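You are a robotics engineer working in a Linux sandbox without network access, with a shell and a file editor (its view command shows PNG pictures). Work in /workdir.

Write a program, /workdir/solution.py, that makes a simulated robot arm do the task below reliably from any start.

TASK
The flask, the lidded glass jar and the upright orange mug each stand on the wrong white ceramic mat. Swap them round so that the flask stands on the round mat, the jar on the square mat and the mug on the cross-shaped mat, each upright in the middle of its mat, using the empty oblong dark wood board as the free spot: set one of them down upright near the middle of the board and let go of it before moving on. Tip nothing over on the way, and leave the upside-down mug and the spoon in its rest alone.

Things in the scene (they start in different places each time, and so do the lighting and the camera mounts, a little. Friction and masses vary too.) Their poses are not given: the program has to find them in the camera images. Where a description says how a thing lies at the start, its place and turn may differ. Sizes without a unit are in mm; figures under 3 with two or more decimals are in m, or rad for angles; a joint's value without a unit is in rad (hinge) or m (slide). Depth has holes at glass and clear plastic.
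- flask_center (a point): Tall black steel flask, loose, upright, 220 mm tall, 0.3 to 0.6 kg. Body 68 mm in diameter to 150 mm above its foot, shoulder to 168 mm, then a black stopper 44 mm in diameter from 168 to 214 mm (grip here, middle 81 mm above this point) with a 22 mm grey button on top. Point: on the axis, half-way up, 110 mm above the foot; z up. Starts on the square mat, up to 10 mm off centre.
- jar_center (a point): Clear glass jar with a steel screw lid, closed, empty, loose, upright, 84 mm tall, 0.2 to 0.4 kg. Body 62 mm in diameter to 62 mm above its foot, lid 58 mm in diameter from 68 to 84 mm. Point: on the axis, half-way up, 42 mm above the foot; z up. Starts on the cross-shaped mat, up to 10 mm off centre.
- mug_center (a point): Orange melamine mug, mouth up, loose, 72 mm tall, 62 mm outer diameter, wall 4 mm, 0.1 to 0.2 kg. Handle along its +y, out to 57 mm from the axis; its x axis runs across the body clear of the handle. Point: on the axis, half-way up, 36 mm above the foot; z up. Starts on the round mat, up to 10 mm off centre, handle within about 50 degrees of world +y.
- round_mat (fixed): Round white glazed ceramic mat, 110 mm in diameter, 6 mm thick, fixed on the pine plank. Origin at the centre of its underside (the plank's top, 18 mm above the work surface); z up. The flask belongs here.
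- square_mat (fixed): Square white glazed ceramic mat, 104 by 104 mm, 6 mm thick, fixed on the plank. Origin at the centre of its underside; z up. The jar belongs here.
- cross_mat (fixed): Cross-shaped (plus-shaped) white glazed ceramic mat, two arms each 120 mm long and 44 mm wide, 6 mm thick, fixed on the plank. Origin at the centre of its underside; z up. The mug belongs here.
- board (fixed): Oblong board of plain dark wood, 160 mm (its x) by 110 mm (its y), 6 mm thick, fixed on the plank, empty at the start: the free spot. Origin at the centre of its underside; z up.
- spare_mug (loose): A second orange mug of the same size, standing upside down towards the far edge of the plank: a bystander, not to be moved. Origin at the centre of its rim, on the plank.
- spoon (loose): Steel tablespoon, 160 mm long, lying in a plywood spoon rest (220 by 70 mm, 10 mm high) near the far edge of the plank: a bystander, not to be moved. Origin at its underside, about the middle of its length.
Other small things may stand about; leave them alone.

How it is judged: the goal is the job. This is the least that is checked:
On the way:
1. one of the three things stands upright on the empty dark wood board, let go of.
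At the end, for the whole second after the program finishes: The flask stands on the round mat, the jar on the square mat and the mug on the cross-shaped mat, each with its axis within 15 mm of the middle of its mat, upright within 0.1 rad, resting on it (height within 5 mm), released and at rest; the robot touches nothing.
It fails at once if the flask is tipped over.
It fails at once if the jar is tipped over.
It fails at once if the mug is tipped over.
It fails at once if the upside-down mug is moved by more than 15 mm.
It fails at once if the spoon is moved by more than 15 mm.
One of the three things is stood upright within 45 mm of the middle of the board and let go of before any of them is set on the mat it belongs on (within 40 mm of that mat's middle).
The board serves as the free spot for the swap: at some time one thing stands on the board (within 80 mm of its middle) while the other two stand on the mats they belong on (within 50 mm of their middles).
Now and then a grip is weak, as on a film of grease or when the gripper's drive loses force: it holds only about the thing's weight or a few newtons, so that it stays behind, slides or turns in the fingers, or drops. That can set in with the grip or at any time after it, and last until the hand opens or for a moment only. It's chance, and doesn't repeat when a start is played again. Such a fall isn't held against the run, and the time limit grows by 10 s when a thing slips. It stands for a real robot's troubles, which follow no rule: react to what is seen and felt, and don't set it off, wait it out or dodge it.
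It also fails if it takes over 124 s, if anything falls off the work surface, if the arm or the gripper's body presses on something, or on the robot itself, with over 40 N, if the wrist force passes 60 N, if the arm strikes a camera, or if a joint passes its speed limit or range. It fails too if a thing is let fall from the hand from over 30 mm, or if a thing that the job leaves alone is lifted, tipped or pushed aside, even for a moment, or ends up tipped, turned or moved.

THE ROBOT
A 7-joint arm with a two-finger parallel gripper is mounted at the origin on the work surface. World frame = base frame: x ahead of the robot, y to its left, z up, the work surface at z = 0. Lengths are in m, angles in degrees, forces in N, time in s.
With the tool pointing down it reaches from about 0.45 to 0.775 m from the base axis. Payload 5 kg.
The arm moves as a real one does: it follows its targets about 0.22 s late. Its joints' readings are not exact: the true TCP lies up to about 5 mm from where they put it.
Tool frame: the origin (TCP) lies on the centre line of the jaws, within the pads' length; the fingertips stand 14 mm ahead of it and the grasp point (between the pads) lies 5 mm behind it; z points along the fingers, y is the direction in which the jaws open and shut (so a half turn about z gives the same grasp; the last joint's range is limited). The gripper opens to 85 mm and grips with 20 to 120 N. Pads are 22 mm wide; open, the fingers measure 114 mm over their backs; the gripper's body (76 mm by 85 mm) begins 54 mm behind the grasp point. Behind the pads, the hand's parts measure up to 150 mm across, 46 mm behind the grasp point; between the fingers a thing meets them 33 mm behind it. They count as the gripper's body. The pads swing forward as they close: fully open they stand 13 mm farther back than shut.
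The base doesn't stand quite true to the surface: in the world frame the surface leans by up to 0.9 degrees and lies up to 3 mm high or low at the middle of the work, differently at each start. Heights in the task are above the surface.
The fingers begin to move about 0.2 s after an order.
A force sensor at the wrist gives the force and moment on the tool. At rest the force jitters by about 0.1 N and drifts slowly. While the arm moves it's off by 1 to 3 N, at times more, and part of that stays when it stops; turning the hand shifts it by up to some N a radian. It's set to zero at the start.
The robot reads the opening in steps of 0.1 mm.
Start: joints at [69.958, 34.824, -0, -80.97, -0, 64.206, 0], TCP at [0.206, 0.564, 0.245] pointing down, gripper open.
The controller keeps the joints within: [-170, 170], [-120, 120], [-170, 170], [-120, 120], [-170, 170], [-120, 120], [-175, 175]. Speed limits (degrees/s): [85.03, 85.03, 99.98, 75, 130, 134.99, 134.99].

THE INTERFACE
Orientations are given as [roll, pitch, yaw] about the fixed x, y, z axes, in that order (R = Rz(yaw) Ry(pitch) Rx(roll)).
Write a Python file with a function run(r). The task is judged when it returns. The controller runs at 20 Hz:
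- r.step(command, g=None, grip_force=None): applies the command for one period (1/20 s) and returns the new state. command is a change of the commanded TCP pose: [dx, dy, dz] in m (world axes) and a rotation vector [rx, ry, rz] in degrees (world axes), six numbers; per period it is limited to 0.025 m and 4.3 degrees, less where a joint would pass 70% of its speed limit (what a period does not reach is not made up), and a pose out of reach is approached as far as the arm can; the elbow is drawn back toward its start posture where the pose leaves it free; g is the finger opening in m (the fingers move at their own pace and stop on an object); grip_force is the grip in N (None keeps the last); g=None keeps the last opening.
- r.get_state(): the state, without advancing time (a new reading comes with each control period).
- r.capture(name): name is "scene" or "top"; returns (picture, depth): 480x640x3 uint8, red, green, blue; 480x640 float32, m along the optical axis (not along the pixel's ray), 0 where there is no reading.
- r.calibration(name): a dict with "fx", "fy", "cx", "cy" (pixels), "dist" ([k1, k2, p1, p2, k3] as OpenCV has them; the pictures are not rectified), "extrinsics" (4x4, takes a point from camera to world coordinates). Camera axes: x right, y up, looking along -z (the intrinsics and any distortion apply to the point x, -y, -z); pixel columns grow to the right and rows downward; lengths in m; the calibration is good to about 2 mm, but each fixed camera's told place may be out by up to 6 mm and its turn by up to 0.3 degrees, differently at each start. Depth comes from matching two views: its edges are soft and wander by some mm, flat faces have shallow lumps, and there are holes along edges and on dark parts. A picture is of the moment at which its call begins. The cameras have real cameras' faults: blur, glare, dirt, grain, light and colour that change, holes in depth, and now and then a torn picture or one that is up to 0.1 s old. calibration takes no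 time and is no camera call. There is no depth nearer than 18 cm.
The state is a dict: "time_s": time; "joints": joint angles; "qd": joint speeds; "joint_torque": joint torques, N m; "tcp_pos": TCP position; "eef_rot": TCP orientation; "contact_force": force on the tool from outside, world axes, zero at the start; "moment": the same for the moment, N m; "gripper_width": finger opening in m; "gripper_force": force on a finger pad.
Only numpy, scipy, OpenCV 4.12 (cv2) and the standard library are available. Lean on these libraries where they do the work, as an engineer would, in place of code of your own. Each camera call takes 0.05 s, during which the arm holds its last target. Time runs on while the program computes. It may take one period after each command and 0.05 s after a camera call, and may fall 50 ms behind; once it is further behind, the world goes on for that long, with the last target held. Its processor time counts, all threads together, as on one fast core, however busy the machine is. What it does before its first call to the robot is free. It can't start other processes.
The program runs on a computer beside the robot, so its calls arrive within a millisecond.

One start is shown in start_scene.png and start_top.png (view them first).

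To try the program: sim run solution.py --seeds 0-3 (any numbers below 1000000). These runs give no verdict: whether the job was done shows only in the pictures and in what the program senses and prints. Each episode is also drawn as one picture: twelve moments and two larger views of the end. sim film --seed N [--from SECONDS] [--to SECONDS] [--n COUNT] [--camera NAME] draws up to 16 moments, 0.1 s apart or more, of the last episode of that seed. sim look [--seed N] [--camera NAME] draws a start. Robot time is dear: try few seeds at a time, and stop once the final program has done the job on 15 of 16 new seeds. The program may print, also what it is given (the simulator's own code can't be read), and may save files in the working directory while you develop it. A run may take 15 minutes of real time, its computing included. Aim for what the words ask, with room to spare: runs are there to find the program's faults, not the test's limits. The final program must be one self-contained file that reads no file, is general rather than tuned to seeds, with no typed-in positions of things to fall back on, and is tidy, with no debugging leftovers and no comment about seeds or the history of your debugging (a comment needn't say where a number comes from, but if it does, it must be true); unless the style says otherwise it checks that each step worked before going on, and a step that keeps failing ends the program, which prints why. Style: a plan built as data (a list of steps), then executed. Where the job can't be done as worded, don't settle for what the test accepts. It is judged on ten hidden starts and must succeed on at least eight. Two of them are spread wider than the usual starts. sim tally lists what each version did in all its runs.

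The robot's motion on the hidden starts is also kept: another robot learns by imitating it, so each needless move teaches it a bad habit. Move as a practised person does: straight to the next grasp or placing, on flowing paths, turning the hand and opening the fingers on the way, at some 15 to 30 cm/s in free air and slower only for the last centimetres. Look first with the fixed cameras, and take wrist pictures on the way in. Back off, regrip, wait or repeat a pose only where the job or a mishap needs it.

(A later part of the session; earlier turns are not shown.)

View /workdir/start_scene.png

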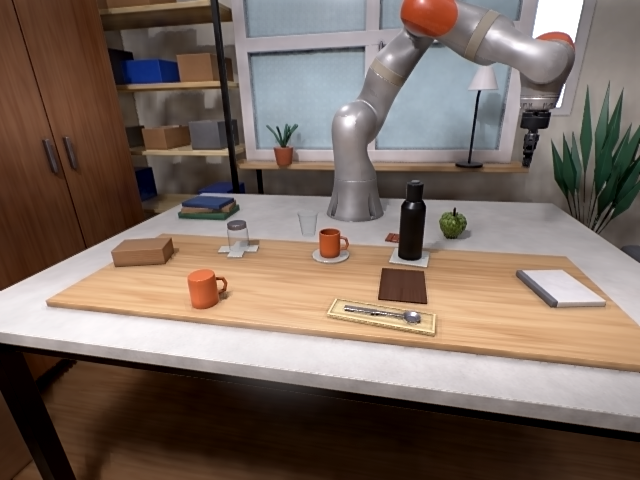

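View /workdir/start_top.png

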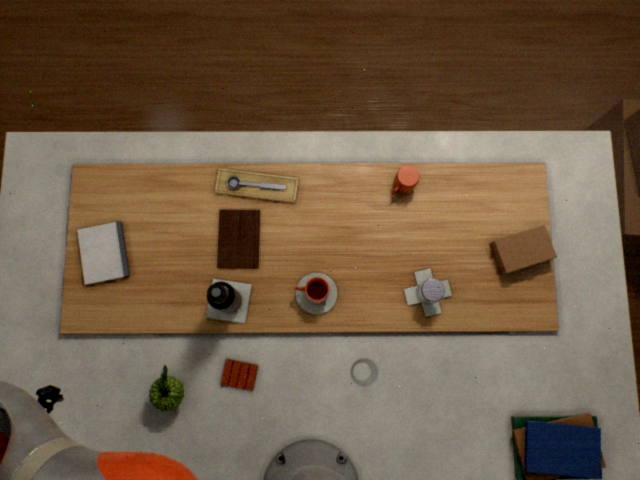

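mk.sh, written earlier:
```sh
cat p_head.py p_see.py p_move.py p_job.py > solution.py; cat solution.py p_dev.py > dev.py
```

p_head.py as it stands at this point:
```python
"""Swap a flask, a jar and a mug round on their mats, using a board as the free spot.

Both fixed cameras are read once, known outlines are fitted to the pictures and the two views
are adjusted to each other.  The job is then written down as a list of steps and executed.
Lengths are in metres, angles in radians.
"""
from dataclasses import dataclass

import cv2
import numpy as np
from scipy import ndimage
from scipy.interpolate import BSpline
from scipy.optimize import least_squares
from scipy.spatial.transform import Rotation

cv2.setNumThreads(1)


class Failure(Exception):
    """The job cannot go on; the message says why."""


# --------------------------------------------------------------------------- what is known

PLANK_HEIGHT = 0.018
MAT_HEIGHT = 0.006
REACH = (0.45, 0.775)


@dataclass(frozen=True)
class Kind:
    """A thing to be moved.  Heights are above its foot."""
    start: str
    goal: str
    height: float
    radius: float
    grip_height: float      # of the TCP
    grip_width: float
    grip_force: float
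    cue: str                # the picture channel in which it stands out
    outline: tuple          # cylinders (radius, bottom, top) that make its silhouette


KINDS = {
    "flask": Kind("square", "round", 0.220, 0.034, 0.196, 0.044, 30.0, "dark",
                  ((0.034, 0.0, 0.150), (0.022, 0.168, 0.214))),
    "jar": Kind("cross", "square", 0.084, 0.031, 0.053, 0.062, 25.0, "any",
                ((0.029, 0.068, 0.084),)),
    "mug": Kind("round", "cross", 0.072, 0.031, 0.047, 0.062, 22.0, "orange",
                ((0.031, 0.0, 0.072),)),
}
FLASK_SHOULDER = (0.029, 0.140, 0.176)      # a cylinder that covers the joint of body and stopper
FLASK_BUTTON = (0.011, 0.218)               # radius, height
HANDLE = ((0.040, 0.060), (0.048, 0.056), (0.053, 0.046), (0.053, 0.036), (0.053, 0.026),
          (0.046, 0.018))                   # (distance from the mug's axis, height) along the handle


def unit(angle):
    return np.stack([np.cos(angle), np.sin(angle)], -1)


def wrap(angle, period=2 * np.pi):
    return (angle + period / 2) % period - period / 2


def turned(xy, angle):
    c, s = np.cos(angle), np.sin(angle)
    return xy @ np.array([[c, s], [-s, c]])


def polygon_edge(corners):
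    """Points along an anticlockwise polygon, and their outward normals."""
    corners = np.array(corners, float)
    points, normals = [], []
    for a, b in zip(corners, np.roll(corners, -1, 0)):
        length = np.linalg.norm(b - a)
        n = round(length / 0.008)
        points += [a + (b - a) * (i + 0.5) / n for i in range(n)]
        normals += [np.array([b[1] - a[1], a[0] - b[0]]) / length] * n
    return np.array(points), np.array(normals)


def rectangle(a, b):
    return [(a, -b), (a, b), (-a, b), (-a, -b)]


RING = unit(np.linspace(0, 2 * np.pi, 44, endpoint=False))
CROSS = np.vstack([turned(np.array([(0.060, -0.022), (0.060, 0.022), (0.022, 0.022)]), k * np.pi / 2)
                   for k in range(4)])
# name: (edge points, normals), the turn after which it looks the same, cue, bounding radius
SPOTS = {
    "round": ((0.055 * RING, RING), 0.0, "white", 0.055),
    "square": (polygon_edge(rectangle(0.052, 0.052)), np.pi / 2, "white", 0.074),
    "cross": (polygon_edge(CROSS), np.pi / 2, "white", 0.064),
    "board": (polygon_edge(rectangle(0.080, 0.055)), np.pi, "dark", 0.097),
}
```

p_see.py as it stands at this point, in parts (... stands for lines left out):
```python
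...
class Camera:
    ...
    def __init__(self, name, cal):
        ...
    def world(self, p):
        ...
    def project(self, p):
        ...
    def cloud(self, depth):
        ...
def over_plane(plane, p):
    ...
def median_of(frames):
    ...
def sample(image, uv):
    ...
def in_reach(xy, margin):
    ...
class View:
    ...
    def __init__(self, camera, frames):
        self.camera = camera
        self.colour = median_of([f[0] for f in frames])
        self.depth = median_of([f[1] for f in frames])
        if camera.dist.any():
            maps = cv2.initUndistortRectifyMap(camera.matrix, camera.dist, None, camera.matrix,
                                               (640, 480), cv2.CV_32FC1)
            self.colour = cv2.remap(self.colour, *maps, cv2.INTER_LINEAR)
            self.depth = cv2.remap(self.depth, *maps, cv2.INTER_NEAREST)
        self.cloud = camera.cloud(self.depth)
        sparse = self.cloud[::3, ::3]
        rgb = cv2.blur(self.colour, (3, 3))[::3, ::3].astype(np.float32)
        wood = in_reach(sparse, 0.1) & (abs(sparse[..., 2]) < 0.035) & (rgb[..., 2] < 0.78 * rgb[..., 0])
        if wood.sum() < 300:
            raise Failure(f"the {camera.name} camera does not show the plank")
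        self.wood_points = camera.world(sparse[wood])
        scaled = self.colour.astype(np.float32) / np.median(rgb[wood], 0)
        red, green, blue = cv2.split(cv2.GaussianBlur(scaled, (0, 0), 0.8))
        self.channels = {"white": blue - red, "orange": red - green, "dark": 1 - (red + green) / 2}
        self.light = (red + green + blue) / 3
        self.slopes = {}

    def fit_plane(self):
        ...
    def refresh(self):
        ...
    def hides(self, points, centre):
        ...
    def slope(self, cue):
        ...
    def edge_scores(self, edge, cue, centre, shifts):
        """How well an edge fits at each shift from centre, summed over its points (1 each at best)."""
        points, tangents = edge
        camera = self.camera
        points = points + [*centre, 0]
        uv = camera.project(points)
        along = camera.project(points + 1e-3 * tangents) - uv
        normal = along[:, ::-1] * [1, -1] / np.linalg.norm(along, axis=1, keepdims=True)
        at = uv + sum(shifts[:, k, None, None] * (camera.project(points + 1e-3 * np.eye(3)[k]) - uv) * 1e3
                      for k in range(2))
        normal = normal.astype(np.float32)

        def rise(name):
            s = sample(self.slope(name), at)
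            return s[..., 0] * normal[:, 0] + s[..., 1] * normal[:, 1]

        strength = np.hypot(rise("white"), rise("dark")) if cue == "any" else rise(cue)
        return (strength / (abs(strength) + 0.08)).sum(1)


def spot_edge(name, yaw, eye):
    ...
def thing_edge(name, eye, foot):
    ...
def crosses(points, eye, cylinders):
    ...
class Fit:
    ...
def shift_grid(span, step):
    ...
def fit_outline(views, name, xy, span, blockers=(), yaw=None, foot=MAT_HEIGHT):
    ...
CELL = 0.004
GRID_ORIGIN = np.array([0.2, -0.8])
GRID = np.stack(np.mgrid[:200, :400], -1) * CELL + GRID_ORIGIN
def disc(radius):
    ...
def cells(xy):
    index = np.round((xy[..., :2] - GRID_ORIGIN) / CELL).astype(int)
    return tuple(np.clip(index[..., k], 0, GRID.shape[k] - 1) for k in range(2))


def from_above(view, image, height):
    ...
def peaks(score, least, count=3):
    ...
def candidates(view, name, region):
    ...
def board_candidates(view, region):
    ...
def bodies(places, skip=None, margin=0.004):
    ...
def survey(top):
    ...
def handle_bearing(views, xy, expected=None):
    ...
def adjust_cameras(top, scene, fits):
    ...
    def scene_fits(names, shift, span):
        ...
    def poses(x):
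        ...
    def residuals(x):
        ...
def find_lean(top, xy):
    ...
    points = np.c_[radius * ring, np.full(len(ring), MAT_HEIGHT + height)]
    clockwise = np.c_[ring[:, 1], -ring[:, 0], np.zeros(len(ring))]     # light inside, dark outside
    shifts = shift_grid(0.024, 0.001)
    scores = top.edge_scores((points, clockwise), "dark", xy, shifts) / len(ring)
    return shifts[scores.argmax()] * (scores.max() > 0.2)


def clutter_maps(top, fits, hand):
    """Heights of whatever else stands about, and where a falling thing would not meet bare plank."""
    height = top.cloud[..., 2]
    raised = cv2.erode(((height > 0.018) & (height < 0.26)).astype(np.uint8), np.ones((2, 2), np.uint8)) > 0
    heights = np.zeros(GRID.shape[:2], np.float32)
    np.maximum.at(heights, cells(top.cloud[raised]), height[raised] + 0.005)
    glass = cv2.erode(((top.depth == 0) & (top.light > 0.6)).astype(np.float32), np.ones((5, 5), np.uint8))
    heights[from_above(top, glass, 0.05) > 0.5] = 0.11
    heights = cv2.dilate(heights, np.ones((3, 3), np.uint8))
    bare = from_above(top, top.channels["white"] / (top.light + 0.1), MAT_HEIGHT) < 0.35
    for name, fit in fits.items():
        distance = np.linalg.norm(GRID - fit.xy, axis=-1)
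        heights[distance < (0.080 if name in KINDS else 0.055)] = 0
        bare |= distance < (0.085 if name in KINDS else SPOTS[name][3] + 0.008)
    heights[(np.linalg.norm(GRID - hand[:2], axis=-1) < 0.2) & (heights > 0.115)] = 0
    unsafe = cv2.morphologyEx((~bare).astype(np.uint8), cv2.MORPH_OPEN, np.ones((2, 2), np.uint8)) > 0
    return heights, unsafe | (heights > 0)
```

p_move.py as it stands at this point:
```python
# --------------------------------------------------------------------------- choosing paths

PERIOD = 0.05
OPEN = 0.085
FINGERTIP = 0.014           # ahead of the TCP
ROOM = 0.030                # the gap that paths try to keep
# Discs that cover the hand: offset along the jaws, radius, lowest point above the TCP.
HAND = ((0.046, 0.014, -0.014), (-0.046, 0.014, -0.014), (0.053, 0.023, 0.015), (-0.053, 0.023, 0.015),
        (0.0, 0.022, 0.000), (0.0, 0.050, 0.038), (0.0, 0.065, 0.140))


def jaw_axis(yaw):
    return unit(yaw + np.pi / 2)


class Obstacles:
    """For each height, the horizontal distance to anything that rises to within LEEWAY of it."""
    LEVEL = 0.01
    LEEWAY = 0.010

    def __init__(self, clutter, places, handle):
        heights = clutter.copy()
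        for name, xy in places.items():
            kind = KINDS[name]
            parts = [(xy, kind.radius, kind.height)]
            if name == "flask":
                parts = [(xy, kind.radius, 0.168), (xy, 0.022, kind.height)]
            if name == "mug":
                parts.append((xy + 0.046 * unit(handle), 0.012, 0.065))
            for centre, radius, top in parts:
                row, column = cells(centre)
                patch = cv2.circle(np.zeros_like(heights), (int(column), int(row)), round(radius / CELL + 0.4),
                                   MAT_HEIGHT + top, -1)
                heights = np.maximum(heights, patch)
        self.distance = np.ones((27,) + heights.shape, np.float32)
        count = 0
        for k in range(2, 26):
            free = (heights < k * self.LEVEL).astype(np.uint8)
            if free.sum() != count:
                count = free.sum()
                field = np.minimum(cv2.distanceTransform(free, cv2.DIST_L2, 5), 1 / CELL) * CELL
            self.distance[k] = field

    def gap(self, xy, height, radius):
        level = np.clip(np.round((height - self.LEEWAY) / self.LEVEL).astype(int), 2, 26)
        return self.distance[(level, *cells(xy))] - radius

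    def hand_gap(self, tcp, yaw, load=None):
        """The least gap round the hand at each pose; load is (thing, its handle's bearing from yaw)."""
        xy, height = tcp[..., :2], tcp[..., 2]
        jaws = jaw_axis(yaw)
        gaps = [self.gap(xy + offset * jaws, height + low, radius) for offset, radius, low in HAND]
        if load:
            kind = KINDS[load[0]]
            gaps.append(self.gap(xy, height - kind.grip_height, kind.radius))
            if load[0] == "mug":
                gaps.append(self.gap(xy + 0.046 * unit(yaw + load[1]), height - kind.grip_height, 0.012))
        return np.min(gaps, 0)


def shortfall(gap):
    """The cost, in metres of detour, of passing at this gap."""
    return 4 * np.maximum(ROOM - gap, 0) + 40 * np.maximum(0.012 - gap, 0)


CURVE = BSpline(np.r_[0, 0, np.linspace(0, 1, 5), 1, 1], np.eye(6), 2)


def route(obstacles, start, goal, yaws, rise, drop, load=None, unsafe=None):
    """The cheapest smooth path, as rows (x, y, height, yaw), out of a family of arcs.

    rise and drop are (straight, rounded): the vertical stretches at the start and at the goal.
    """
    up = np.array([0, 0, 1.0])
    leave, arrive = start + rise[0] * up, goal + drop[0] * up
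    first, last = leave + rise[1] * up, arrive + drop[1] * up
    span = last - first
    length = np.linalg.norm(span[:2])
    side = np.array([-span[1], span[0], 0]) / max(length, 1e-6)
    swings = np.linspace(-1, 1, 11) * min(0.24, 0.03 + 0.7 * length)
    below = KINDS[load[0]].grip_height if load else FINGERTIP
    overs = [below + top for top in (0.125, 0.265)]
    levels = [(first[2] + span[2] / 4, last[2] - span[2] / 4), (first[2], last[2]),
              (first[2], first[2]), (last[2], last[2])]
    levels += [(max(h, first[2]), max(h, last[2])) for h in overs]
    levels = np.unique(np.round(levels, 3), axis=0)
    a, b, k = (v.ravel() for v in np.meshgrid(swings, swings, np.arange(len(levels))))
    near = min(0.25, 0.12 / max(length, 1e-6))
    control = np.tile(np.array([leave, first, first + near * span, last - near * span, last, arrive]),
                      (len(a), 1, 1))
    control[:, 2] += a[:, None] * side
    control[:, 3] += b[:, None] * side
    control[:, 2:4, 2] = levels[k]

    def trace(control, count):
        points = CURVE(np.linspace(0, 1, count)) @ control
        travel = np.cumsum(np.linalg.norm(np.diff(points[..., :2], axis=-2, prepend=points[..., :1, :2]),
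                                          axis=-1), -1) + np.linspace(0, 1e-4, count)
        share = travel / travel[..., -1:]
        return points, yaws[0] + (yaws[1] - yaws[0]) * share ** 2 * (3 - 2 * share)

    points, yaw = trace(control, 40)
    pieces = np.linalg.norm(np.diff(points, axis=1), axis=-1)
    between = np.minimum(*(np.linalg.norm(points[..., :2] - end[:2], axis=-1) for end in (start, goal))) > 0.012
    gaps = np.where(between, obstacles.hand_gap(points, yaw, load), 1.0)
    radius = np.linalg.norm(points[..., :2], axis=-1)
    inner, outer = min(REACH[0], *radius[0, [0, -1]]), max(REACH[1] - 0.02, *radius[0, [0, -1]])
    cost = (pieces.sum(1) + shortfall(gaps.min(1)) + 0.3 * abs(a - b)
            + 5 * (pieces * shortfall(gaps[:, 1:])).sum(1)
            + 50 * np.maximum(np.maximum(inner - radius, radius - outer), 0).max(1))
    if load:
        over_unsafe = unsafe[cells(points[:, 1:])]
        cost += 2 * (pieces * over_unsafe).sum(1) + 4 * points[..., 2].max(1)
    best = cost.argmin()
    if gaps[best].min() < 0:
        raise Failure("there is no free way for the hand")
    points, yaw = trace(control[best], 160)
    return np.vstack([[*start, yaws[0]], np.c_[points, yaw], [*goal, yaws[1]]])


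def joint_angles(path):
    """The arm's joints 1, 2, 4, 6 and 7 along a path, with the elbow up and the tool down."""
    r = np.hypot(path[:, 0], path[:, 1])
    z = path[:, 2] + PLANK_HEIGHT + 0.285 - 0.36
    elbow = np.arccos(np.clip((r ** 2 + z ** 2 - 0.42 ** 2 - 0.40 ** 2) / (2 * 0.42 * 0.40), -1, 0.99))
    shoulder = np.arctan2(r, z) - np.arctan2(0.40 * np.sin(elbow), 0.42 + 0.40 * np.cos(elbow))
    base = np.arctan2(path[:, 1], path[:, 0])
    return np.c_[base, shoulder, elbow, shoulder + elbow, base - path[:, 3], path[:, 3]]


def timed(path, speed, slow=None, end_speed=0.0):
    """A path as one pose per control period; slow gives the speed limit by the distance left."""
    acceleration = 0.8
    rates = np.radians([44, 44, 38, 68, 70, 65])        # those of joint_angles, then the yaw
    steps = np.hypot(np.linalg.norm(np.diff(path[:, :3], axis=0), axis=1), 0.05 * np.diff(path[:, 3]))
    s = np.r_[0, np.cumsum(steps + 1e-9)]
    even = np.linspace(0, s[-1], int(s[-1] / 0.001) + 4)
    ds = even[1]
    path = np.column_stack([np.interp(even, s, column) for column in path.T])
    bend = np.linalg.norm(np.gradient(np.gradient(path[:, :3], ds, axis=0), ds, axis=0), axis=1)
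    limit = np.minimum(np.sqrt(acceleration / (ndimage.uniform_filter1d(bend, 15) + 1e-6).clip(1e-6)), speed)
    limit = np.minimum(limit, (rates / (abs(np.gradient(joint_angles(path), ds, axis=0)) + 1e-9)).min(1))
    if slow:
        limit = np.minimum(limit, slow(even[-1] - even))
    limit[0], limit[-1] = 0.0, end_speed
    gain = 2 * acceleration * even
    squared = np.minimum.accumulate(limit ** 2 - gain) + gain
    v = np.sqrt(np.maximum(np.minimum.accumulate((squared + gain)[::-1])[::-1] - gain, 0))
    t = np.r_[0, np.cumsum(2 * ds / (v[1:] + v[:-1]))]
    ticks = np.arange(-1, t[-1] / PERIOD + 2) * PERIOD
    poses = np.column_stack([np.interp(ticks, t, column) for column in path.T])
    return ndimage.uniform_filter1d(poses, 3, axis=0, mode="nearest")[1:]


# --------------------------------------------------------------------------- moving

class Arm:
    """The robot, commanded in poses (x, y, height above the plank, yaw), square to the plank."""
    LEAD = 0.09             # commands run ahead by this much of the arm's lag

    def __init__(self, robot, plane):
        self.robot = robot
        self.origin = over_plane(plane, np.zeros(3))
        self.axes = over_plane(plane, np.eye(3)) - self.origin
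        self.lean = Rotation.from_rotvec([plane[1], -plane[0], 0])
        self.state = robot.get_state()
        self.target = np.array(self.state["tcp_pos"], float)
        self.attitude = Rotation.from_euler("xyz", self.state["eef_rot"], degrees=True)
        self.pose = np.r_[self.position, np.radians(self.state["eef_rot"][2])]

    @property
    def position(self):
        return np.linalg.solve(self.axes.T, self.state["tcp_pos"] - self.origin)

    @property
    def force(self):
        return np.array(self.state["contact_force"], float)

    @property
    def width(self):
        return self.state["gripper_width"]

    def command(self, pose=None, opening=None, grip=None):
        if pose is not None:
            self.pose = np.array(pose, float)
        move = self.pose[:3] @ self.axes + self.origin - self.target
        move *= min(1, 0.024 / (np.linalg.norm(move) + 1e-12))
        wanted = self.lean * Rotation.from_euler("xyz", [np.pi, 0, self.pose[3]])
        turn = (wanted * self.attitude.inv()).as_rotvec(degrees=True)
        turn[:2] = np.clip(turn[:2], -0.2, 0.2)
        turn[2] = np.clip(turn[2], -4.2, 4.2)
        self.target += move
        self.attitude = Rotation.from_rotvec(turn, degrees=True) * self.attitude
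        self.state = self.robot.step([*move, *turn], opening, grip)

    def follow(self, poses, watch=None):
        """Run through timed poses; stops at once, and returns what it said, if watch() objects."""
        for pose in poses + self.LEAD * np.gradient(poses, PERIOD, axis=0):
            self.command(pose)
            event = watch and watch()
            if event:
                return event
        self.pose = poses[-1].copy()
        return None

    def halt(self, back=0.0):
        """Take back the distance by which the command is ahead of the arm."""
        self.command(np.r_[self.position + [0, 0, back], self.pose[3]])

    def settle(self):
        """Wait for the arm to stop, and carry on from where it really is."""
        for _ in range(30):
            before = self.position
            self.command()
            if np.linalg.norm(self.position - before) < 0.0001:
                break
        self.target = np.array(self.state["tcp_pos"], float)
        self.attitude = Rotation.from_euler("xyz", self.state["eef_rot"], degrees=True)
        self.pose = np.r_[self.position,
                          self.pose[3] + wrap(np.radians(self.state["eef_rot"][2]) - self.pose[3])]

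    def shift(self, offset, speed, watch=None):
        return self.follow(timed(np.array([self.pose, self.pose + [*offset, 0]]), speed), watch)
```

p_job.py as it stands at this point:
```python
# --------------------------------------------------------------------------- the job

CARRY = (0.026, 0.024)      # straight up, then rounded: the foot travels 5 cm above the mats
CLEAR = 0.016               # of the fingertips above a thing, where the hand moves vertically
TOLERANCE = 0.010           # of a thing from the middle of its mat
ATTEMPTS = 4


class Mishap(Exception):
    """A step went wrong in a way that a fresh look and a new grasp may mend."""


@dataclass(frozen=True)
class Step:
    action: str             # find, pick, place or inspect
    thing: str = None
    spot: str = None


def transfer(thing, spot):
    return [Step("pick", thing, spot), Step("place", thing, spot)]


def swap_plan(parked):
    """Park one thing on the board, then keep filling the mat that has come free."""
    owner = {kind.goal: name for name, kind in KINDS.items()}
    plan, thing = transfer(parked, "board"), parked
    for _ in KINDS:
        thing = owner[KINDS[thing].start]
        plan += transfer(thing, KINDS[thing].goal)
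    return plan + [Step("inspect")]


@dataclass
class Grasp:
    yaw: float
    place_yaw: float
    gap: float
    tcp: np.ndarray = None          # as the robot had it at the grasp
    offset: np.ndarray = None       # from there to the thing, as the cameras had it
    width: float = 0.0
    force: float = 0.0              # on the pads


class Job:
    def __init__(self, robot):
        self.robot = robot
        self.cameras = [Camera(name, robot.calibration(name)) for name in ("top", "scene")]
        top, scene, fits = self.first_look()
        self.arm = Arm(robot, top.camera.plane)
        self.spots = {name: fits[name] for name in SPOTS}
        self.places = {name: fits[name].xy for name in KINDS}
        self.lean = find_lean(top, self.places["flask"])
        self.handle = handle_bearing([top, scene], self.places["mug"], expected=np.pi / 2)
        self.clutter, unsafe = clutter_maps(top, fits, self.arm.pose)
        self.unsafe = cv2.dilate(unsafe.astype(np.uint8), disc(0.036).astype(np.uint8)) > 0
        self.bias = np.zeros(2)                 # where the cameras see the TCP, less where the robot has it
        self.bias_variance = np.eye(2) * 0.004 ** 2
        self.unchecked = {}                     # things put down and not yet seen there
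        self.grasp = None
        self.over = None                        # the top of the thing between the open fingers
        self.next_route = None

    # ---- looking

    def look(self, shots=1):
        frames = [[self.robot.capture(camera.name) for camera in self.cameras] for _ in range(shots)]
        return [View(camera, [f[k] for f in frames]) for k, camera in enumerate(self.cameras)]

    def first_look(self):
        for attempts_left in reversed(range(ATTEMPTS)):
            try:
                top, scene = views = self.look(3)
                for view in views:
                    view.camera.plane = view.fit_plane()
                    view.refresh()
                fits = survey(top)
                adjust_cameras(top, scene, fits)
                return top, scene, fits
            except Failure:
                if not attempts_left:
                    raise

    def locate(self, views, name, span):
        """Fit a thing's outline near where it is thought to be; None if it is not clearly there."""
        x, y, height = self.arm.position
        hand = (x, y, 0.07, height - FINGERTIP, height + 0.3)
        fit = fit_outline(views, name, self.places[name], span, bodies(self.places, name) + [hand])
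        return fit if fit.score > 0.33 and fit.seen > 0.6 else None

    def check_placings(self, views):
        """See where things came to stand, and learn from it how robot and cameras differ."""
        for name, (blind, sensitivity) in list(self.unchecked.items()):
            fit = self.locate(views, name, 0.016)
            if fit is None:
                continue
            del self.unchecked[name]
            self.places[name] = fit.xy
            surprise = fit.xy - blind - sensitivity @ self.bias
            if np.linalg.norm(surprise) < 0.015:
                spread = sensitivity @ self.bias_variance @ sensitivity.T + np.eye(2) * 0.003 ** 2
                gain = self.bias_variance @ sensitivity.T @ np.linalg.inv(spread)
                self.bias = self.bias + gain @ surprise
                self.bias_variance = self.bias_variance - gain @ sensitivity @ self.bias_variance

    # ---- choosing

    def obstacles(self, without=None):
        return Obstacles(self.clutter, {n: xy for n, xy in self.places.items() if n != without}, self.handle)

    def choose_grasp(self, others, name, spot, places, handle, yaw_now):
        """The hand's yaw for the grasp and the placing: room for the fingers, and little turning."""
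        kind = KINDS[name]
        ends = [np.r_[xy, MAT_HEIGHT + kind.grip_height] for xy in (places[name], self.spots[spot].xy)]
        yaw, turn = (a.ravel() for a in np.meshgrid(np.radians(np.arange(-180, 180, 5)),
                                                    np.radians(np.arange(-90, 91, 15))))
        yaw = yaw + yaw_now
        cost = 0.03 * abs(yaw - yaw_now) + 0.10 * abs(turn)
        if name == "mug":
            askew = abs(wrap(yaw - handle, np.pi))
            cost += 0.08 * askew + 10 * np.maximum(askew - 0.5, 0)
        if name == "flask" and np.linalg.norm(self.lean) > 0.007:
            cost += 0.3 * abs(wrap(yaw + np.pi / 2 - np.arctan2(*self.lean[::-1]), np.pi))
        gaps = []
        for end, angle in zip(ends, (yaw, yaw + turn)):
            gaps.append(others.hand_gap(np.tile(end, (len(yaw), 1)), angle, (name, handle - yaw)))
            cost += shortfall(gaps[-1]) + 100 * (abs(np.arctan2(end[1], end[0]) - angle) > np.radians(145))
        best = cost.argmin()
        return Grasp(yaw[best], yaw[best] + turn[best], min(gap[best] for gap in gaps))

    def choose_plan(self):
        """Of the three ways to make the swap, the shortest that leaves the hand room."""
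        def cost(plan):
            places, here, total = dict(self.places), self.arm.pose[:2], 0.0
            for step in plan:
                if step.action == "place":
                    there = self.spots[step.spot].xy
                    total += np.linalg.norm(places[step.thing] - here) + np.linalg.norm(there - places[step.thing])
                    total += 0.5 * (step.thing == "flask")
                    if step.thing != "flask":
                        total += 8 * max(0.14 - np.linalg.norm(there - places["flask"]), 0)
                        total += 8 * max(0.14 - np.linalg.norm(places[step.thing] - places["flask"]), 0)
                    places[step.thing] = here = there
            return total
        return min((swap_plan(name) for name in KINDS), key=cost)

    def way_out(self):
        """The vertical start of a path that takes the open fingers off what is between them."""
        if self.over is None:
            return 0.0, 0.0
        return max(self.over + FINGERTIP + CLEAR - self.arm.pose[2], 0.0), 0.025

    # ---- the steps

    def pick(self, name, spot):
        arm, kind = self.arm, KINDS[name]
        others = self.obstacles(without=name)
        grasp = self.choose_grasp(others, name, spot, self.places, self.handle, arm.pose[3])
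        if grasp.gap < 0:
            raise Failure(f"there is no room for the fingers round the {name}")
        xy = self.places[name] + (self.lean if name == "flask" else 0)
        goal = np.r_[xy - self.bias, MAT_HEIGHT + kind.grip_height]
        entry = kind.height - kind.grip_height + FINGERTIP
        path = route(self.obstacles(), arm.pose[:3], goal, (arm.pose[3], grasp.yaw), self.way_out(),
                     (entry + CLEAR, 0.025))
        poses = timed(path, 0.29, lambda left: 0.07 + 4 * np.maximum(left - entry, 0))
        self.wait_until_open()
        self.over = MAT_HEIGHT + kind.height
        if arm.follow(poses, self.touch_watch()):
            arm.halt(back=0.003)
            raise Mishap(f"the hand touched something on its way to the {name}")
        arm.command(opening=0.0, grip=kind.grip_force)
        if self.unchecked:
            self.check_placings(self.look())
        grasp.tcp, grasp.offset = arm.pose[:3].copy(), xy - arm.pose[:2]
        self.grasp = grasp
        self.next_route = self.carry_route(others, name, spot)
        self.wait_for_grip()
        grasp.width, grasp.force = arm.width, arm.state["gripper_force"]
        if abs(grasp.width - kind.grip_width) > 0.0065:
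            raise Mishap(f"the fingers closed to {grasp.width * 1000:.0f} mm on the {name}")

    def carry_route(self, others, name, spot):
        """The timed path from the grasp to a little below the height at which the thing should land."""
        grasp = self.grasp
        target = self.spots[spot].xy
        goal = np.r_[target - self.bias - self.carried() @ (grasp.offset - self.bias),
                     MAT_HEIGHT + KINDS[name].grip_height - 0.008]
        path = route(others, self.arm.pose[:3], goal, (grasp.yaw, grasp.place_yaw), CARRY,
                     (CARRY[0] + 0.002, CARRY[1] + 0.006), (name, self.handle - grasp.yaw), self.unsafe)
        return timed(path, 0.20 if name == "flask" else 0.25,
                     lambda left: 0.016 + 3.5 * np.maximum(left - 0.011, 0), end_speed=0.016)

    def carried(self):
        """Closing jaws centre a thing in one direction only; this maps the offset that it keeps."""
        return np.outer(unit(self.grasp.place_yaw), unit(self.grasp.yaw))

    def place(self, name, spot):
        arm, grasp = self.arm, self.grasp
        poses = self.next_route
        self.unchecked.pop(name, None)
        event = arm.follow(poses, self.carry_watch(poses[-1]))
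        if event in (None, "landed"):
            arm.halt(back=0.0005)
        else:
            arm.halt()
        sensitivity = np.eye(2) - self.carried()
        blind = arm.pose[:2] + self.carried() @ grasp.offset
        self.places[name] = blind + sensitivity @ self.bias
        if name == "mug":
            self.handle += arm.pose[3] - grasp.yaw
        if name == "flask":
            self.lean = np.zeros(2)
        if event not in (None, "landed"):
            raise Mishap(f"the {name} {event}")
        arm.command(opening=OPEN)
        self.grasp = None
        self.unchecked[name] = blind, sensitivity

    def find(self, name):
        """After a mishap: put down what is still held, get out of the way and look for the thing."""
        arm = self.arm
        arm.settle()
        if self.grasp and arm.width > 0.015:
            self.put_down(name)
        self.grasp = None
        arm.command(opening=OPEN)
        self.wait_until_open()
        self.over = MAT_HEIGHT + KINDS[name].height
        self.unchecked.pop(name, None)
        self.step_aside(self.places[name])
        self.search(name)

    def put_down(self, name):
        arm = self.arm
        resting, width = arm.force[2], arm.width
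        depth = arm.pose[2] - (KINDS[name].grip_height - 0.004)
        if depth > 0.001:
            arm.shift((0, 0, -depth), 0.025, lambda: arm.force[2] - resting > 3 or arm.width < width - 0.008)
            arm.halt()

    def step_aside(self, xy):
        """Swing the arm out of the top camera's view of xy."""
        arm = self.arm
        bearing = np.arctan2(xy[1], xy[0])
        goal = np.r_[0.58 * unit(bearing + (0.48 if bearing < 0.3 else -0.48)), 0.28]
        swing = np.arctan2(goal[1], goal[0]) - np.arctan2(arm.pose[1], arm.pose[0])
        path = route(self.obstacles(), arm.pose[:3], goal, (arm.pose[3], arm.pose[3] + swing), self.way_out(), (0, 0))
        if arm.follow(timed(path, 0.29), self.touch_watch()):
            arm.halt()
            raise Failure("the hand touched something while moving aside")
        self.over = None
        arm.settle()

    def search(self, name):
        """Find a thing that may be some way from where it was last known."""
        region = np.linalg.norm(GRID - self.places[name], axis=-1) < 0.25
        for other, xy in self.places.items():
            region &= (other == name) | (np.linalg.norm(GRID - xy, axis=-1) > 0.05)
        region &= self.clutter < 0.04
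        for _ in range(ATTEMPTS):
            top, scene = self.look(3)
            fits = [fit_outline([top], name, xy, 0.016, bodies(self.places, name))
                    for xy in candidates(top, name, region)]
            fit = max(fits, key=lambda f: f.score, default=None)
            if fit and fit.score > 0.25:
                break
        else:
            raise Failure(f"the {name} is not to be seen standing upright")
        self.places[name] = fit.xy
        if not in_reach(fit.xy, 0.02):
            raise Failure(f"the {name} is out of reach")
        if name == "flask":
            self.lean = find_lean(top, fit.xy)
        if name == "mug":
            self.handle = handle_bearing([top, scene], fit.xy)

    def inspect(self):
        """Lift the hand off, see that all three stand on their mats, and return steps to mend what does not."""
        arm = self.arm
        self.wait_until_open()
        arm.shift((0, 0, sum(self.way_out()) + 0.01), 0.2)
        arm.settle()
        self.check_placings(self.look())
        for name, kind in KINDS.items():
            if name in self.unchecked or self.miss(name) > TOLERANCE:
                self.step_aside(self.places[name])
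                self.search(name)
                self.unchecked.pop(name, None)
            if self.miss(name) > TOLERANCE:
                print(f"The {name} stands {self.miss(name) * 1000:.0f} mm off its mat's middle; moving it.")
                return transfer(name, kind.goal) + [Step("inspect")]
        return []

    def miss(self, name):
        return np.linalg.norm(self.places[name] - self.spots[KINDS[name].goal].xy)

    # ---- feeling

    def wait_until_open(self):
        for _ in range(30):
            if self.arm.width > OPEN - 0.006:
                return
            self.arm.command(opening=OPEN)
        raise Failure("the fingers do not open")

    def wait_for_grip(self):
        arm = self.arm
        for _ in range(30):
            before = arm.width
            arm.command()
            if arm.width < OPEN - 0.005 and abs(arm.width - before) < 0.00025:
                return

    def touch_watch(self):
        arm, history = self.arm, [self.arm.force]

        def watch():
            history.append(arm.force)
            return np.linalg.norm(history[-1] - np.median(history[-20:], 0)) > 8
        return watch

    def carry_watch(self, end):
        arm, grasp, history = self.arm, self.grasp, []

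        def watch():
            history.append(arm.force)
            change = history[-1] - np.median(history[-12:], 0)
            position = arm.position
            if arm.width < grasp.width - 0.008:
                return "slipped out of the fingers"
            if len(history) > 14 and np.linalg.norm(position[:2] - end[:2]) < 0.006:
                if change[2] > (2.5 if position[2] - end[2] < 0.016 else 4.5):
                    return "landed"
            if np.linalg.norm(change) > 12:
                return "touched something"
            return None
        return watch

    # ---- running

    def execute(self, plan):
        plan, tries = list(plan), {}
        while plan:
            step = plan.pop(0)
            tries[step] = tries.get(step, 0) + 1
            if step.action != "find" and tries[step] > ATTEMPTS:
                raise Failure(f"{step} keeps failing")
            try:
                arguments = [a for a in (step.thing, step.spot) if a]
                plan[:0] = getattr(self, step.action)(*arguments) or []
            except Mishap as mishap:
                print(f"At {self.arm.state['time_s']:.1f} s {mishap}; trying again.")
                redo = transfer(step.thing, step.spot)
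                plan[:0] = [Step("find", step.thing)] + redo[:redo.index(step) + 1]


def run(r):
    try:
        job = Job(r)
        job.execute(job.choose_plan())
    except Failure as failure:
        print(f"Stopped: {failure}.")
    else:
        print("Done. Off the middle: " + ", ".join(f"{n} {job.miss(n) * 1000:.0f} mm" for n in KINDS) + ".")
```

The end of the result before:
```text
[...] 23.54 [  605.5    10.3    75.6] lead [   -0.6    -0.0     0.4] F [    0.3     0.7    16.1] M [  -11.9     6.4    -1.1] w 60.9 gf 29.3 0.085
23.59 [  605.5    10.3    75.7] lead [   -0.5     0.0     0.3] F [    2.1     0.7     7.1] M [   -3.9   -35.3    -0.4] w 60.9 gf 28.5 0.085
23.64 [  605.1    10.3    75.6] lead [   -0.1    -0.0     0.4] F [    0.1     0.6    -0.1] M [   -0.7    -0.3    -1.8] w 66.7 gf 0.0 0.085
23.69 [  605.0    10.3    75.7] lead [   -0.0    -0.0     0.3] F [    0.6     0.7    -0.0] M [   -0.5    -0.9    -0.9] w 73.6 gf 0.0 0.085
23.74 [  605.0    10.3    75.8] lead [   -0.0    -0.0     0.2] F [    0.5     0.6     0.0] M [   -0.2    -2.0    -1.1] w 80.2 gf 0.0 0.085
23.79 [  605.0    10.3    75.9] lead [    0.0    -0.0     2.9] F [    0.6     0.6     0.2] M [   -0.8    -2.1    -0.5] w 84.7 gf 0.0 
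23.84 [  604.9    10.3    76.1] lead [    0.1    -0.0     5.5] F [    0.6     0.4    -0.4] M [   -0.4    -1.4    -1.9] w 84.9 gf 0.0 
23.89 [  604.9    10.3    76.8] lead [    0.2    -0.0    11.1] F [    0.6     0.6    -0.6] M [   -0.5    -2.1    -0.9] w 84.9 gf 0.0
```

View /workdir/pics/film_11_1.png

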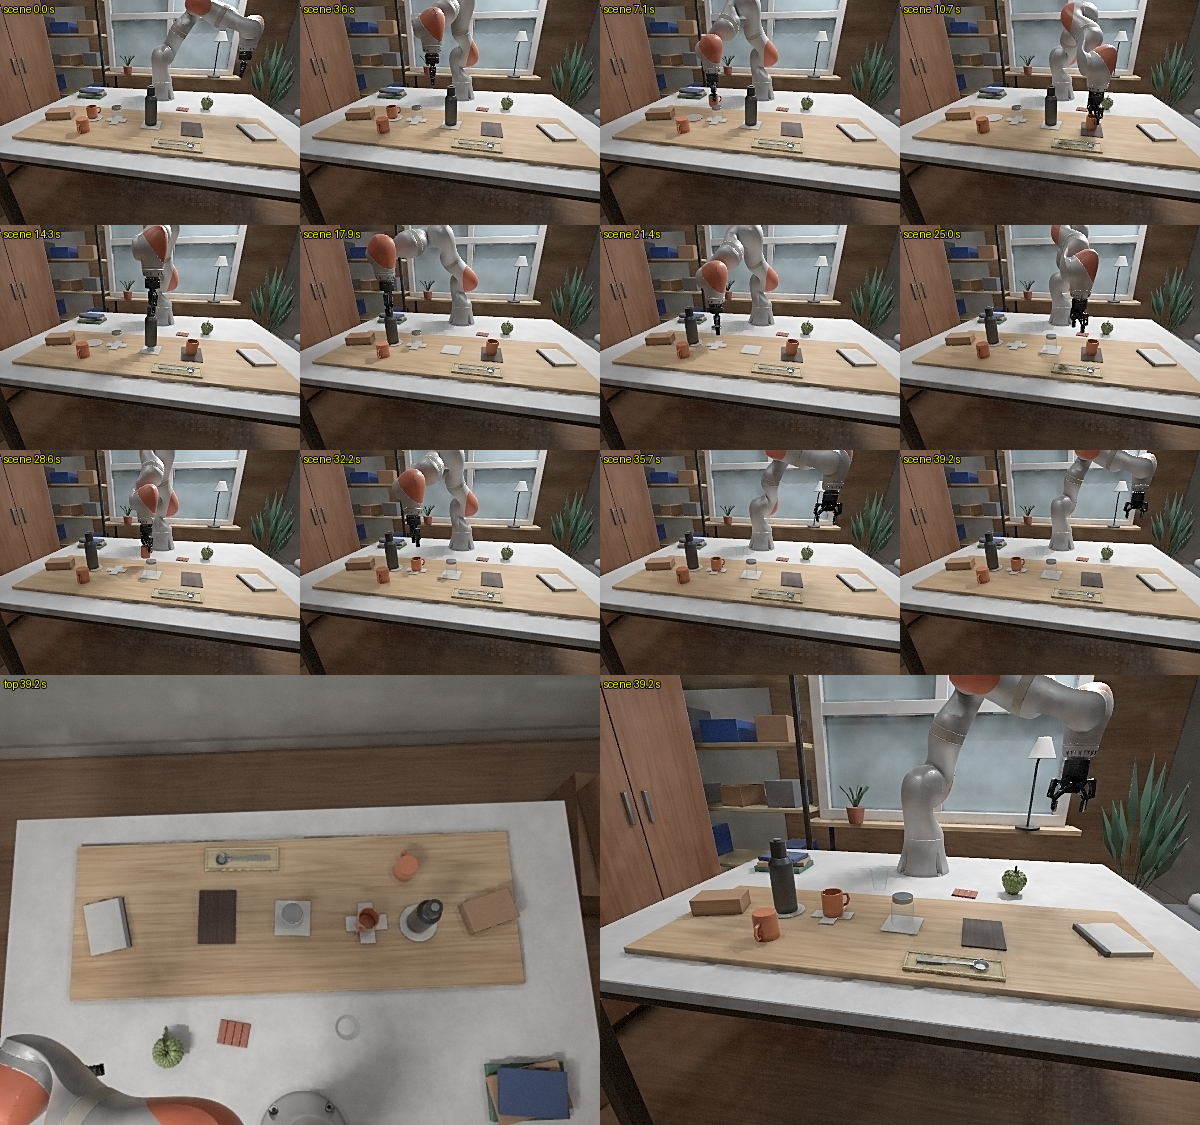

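```bash
cd /workdir; python3 - <<'E'
h=open('p_head.py').read()
h=h.replace("0.053, 0.062, 25.0","0.057, 0.062, 22.0").replace("0.047, 0.062, 22.0","0.047, 0.062, 20.0").replace("0.196, 0.044, 30.0","0.196, 0.044, 25.0")
open('p_head.py','w').write(h)

s=open('p_see.py').read()
s=s.replace("for k in range(2))\n        normal","for k in range(shifts.shape[1]))\n        normal")
s=s.replace('''"dark": 1 - (red + green) / 2}''','''"dark": 1 - (red + green) / 2,
                         "glass": cv2.GaussianBlur((self.depth == 0).astype(np.float32), (0, 0), 0.8)}''')
s=s.replace('''def clutter_maps(''','''def foot_edge(name, eye):
    """The lower part of a thing's silhouette about the middle of its foot: points and tangents."""
    radius = KINDS[name].radius
    bearing = np.arctan2(eye[1], eye[0])
    ring = unit(bearing + np.linspace(-1.3, 1.3, 25))
    across = np.r_[radius * unit(bearing + np.pi / 2), 0]
    axis = np.outer(np.linspace(0.004, 0.028, 5), [0, 0, 1])
    return (np.vstack([np.c_[radius * ring, np.zeros(25)], axis + across, axis - across]),
            np.vstack([np.c_[-ring[:, 1], ring[:, 0], np.zeros(25)], [(0, 0, 1)] * 5, [(0, 0, -1)] * 5]))


def find_sag(view, name, foot, blockers):
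    """How far below foot (x, y, height) a carried thing hangs; None if the view does not tell."""
    eye = view.camera.pos
    points, tangents = foot_edge(name, eye - foot)
    free = ~crosses(points + foot, eye, blockers) & ~view.hides(points + foot, foot[:2])
    if free.mean() < 0.4:
        return None
    across = unit(np.arctan2(*(eye - foot)[1::-1]) + np.pi / 2)
    aside, sag = (a.ravel() for a in np.meshgrid(np.arange(-0.024, 0.025, 0.001), np.arange(-0.010, 0.042, 0.001)))
    shifts = np.c_[np.outer(aside, across), -sag]
    edge = points[free] + [0, 0, foot[2]], tangents[free]
    scores = view.edge_scores(edge, "glass" if name == "jar" else KINDS[name].cue, foot[:2], shifts) / free.sum()
    return sag[scores.argmax()] if scores.max() > 0.25 else None


def clutter_maps(''')
s=s.replace("""    np.maximum.at(heights, cells(top.cloud[raised]), height[raised] + 0.005)
""","""    points = top.cloud[raised]
    standing = bodies({name: fits[name].xy for name in KINDS}, margin=0.012)
    points = points[~crosses(points + (points - top.camera.pos) / 5, top.camera.pos, standing)]
    np.maximum.at(heights, cells(points), points[:, 2] + 0.005)
""")
open('p_see.py','w').write(s)

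m=open('p_move.py').read()
a=m.index("    def follow(");b=m.index("    def settle(")
m=m[:a]+'''    def led(self, poses):
        """The commands that make the arm run through timed poses."""
        return poses + self.LEAD * np.gradient(poses, PERIOD, axis=0)

    def follow(self, commands, watch=None):
        """Send commands in turn; stops at once, and returns what it said, if watch() objects."""
        for pose in commands:
            self.command(pose)
            event = watch and watch()
            if event:
                return event
        return None

    def travel(self, poses, watch=None):
        return self.follow(np.vstack([self.led(poses)[:-1], poses[-1]]), watch)

    def halt(self, back=0.0, opening=None):
        """Take back the distance by which the command is ahead of the arm."""
        self.command(np.r_[self.position + [0, 0, back], self.pose[3]], opening)

'''+m[b:]
m=m.replace("return self.follow(timed(np.array","return self.travel(timed(np.array")
m=m.replace("""    return ndimage.uniform_filter1d(poses, 3, axis=0, mode="nearest")[1:]""","""    smooth = ndimage.uniform_filter1d(poses, 3, axis=0, mode="nearest")
    return smooth[1:-3] if end_speed else np.vstack([smooth[1:], poses[-1]])""")
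open('p_move.py','w').write(m)

j=open('p_job.py').read()
j=j.replace("arm.follow(poses, self.touch_watch())","arm.travel(poses, self.touch_watch())").replace("arm.follow(timed(","arm.travel(timed(")
j=j.replace("0.07 + 4 * np","0.08 + 4 * np")
j=j.replace("ATTEMPTS = 4\n","CREEP = 0.006               # m/s at touch-down: the arm is stiff, and lands with about 4 N per mm/s\nATTEMPTS = 4\n")
a=j.index("    def carry_route(");b=j.index("    def carried(")
j=j[:a]+'''    def carry_route(self, others, name, spot):
        """The timed path from the grasp to just above the height at which the thing should land."""
        grasp = self.grasp
        target = self.spots[spot].xy
        margin = 0.002 + 0.005 * np.linalg.norm(target - grasp.tcp[:2])
        goal = np.r_[target - self.bias - self.carried(grasp.place_yaw) @ (grasp.offset - self.bias),
                     MAT_HEIGHT + KINDS[name].grip_height + margin]
        path = route(others, self.arm.pose[:3], goal, (grasp.yaw, grasp.place_yaw), CARRY,
                     (CARRY[0] - 0.010, CARRY[1] + 0.010 - margin), (name, self.handle - grasp.yaw), self.unsafe)
        return timed(path, 0.20 if name == "flask" else 0.25, lambda left: CREEP + 5 * left, end_speed=CREEP)

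'''+j[b:]
a=j.index("    def carried(");b=j.index("    def find(")
j=j[:a]+'''    def carried(self, yaw):
        """Closing jaws centre a thing in one direction only; this maps the offset that it keeps."""
        return np.outer(unit(yaw), unit(self.grasp.yaw))

    def foot_at(self, name, pose):
        """Where the cameras should see the foot of the held thing."""
        xy = pose[:2] + self.bias + self.carried(pose[3]) @ (self.grasp.offset - self.bias)
        return np.r_[xy, pose[2] - KINDS[name].grip_height]

    def glance_moment(self, name, poses):
        """The last period before the descent at which the scene camera has the held thing in sight."""
        eye, blockers = self.cameras[1].pos, bodies(self.places, name)
        top = np.flatnonzero(poses[:, 2] > poses[-1, 2] + 0.040)
        for k in top[::-1]:
            foot = self.foot_at(name, poses[max(k - 3, 0)])
            if crosses(foot_edge(name, eye - foot)[0] + foot, eye, blockers).mean() < 0.4:
                return k
        return top[-1]

    def glance(self, name):
        """How much higher to end the descent, in case the thing has slid down in the fingers."""
        camera = self.cameras[1]
        foot = self.foot_at(name, np.r_[self.arm.position, self.arm.pose[3]])
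        sag = find_sag(View(camera, [self.robot.capture(camera.name)]), name, foot, bodies(self.places, name))
        if sag is None:
            return 0.015
        return sag + 0.002 if sag > 0.003 else 0.0

    def place(self, name, spot):
        arm, grasp = self.arm, self.grasp
        poses = self.next_route
        commands, watch = arm.led(poses), self.carry_watch(poses[-1])
        k = self.glance_moment(name, poses)
        self.unchecked.pop(name, None)
        # The picture takes up period k, so the command before it goes half a period further.
        event = arm.follow([*commands[:k - 1], (commands[k - 1] + commands[k]) / 2], watch)
        if not event:
            rest = commands[k + 1:]
            rest[:, 2] += self.glance(name) * np.minimum(np.arange(1, len(rest) + 1) / 6, 1)
            heights = np.arange(rest[-1, 2], grasp.tcp[2] - 0.008, -CREEP * PERIOD)[1:]
            event = arm.follow([*rest, *([*poses[-1, :2], h, poses[-1, 3]] for h in heights)], watch)
        down = event in (None, "landed")
        arm.halt(back=0.0002 * down, opening=OPEN if down else None)
        self.places[name] = self.foot_at(name, arm.pose)[:2]
        if name == "mug":
            self.handle += arm.pose[3] - grasp.yaw
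        if name == "flask":
            self.lean = np.zeros(2)
        if not down:
            raise Mishap(f"the {name} {event}")
        sensitivity = np.eye(2) - self.carried(arm.pose[3])
        self.unchecked[name] = self.places[name] - sensitivity @ self.bias, sensitivity
        self.grasp = None

'''+j[b:]
j=j.replace("position[2] - end[2] < 0.016 else 4.5","position[2] - end[2] < 0.006 else 4.5")
j=j.replace("arm.shift((0, 0, -depth), 0.025,","arm.shift((0, 0, -depth), 1.5 * CREEP,")
a=j.index("        def cost(plan):");b=j.index("        return min((swap_plan")
j=j[:a]+'''        def cost(plan):
            places, here, total = dict(self.places), self.arm.pose[:2], 0.0
            for step in plan:
                if step.action != "place":
                    continue
                start, end = places.pop(step.thing), self.spots[step.spot].xy
                total += np.linalg.norm(start - here) + np.linalg.norm(end - start) + 1.0 * (step.thing == "flask")
                for other, xy in places.items():
                    distance = np.linalg.norm(np.linspace(start, end, 30) - xy, axis=1)
                    total += 3 * max(0.10 - distance.min(), 0)
                    total += 8 * (other == "flask") * np.maximum(0.14 - distance[[0, -1]], 0).sum()
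                places[step.thing] = here = end
            return total
'''+j[b:]
open('p_job.py','w').write(j)
d=open('p_dev.py').read()
d=d.replace("_init=Job","""_fs=find_sag
def find_sag(view,name,foot,bl):
    x=_fs(view,name,foot,bl); print('      sag',name,x and _mm(x)); SAGS.append((name,foot,bl,view.camera.__dict__,view.colour,view.depth)); return x
SAGS=[]
_init=Job""").replace("ev=R.ev)","ev=R.ev,sags=SAGS)")
open('p_dev.py','w').write(d)
E
sh mk.sh; OMP_NUM_THREADS=1 python3 fake.py 0 && sim run dev.py --seeds 0,2,3,7
```

```text
data/s0.pkl jar 32.6 [0.4]
data/s1.pkl jar 43.0 [0.45]
data/s2.pkl jar 40.6 [0.5, 0.05, 0.05, 0.05]
data/s3.pkl jar 39.7 [0.45]
data/s4.pkl jar 42.2 [0.48]
data/s5.pkl mug 36.8 [0.47]
data/s6.pkl jar 46.4 [0.43]
data/s7.pkl mug 39.4 [0.41, 0.05]
seed 0: stopped at 34.46 s: the program stopped with an error, or used up its computing time (34.46 s, 0.31 s of it while the program computed)
  peaks (forces smoothed over 0.04 s; joint_speed as a share of its limit): {'wrist_N': 22.29, 'joint_speed': 0.51}
  printed:
    Traceback (most recent call last):
      File "/workdir/dev.py", line 1217, in run
        pickle.dump(dict(log=R.log,caps=R.caps,cal=R.cal,ev=R.ev,sags=SAGS),open(f'logs/{key}.pkl','wb')); print('log',key)
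        ~~~~~~~~~~~^^^^^^^^^^^^^^^^^^^^^^^^^^^^^^^^^^^^^^^^^^^^^^^^^^^^^^^^^^^^^^^^^^^^^^^^^^^^^^^^^^^^^^
    OSError: [Errno 27] File too large
    0.51-3.96 pick jar board yaw 70->70 gap 126 w 61.0 F 21.4
          sag jar -2.0
    3.96-6.46 place jar board h 0.5
          see jar (array([-5. , -3.5]), '0.72/1.00') bias [0. 0.]
    6.46-9.71 pick mug cross yaw 80->80 gap 41 w 60.1 F 23.0
          sag mug -3.0
    9.71-13.26 place mug cross h -0.5
          see mug (array([-0.5,  0. ]), '0.38/1.00') bias [-2.1  0.8]
    13.26-17.21 pick flask round yaw 80->80 gap 68 w 43.3 F 25.5
          sag flask -5.0
    17.21-19.76 place flask round h 1.0
          see flask (array([-2., -1.]), '0.65/1.00') bias [-2.3  0.7]
    19.76-23.36 pick jar square yaw 80->80 gap 76 w 60.9 F 21.1
          sag jar 1.0
    23.36-26.21 place jar square h 0.8
          see jar None bias [-2.8  0.7]
    26.21-29.91 inspect 
    Done. Off the middle: flask 2 mm, jar 7 mm, mug 1 mm.
    END t=29.9
    AUDIT flask [-2.  -0.5] (0.71) jar [3. 2.] (0.47) mug [-0.5 -0.5] (0.43)
seed 2: stopped at 43.81 s: the program stopped with an error, or used up its computing time (43.81 s, 0.36 s of it while the program computed)
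  peaks (forces smoothed over 0.04 s; joint_speed as a share of its limit): {'wrist_N': 18.29, 'joint_speed': 0.53}
  printed:
    Traceback (most recent call last):
      File "/workdir/dev.py", line 1217, in run
        pickle.dump(dict(log=R.log,caps=R.caps,cal=R.cal,ev=R.ev,sags=SAGS),open(f'logs/{key}.pkl','wb')); print('log',key)
        ~~~~~~~~~~~^^^^^^^^^^^^^^^^^^^^^^^^^^^^^^^^^^^^^^^^^^^^^^^^^^^^^^^^^^^^^^^^^^^^^^^^^^^^^^^^^^^^^^
    OSError: [Errno 27] File too large
    0.53-3.40 pick jar board yaw 70->70 gap 106 w 61.1 F 22.0
    3.40-4.05 place jar board h 41.9
    At 4.0 s the jar slipped out of the fingers; trying again.
    4.05-7.95 find jar 
    7.95-11.01 pick jar board yaw 43->43 gap 109 w 60.7 F 22.5
          sag jar -0.0
    11.01-15.76 place jar board h 1.4
          see jar (array([-3.5,  2.5]), '0.74/1.00') bias [0. 0.]
    15.76-19.16 pick mug cross yaw 48->48 gap 89 w 60.3 F 22.6
          sag mug -4.0
    19.16-23.31 place mug cross h -0.2
          see mug (array([-3. , -0.5]), '0.52/1.00') bias [-1.8  2. ]
    23.31-26.96 pick flask round yaw 48->48 gap 129 w 43.3 F 26.1
          sag flask -2.0
    26.96-29.76 place flask round h 0.7
          see flask (array([-2.5, -0.5]), '0.47/1.00') bias [-2.5  2.4]
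    29.76-33.41 pick jar square yaw 48->48 gap 114 w 60.7 F 22.3
          sag jar -1.0
    33.41-37.41 place jar square h -0.0
          see jar (array([-3.5, -2. ]), '0.62/1.00') bias [-2.8  2.6]
    37.41-38.96 inspect 
    Done. Off the middle: flask 3 mm, jar 4 mm, mug 3 mm.
    END t=39.0
    AUDIT flask [-2.5 -0.5] (0.69) jar [-1.  6.] (0.61) mug [-3.5 -0.5] (0.55)
seed 3: ran (36.54 s, 0.39 s of it while the program computed)
  peaks (forces smoothed over 0.04 s; joint_speed as a share of its limit): {'wrist_N': 15.33, 'joint_speed': 0.51}
  printed:
    0.50-4.06 pick jar board yaw 70->70 gap 87 w 60.7 F 22.4
          sag jar -0.0
    4.06-8.71 place jar board h -0.8
          see jar (array([0.5, 0. ]), '0.69/1.00') bias [0. 0.]
    8.71-12.21 pick mug cross yaw 105->105 gap 53 w 60.1 F 20.7
          sag mug -2.0
    12.21-15.01 place mug cross h 1.4
          see mug (array([-3. , -0.5]), '0.49/1.00') bias [ 0.3 -0.1]
    15.01-18.46 pick flask round yaw 105->105 gap 114 w 43.3 F 25.6
          sag flask 2.0
    18.46-21.21 place flask round h -0.3
          see flask (array([-1.5, -1. ]), '0.52/1.00') bias [-1.  -1.3]
    21.21-24.91 pick jar square yaw 105->105 gap 59 w 60.7 F 21.5
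          sag jar 1.0
    24.91-28.31 place jar square h 1.8
          see jar (array([0., 1.]), '0.61/1.00') bias [-1.5 -1.7]
    28.31-29.81 inspect 
    Done. Off the middle: flask 2 mm, jar 1 mm, mug 3 mm.
    END t=29.8
    AUDIT flask [-2.5 -1. ] (0.62) jar [6. 0.] (0.49) mug [-3.  -0.5] (0.51)
    log 31165_1479_21337
seed 7: ran (40.3 s, 0.35 s of it while the program computed)
  peaks (forces smoothed over 0.04 s; joint_speed as a share of its limit): {'wrist_N': 18.42, 'joint_speed': 0.51}
  printed:
    0.53-3.92 pick mug board yaw 75->75 gap 101 w 60.5 F 20.7
          sag mug -5.0
    3.92-6.33 place mug board h 0.5
          see mug (array([-5.5,  5. ]), '0.44/1.00') bias [0. 0.]
    6.33-10.03 pick flask round yaw 75->75 gap 79 w 43.4 F 25.4
          sag flask -1.0
    10.03-12.82 place flask round h 0.5
          see flask (array([ 1., -2.]), '0.50/1.00') bias [-4.1  1.1]
    12.82-17.48 pick jar square yaw 75->75 gap 54 w 60.6 F 24.3
          sag jar -1.0
    17.48-21.12 place jar square h -0.1
          see jar (array([-3.5, -3. ]), '0.61/1.00') bias [-3.5  0.9]
    21.12-24.93 pick mug cross yaw 75->75 gap 62 w 60.3 F 21.8
          sag mug -1.0
    24.93-30.62 place mug cross h 0.9
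          see mug (array([3., 1.]), '0.50/0.71') bias [-4.2  1.1]
    30.62-32.12 inspect 
    Done. Off the middle: flask 2 mm, jar 5 mm, mug 3 mm.
    END t=32.1
    AUDIT flask [-1.  -2.5] (0.68) jar [-7.5 -3.5] (0.52) mug [3.5 2. ] (0.53)
    log 29681_3682_21340
seed 0 drawn, picture: /workdir/pics/film_15_0.png
seed 2 drawn, picture: /workdir/pics/film_15_2.png
seed 3 drawn, picture: /workdir/pics/film_15_3.png
seed 7 drawn, picture: /workdir/pics/film_15_7.png
4 run
```

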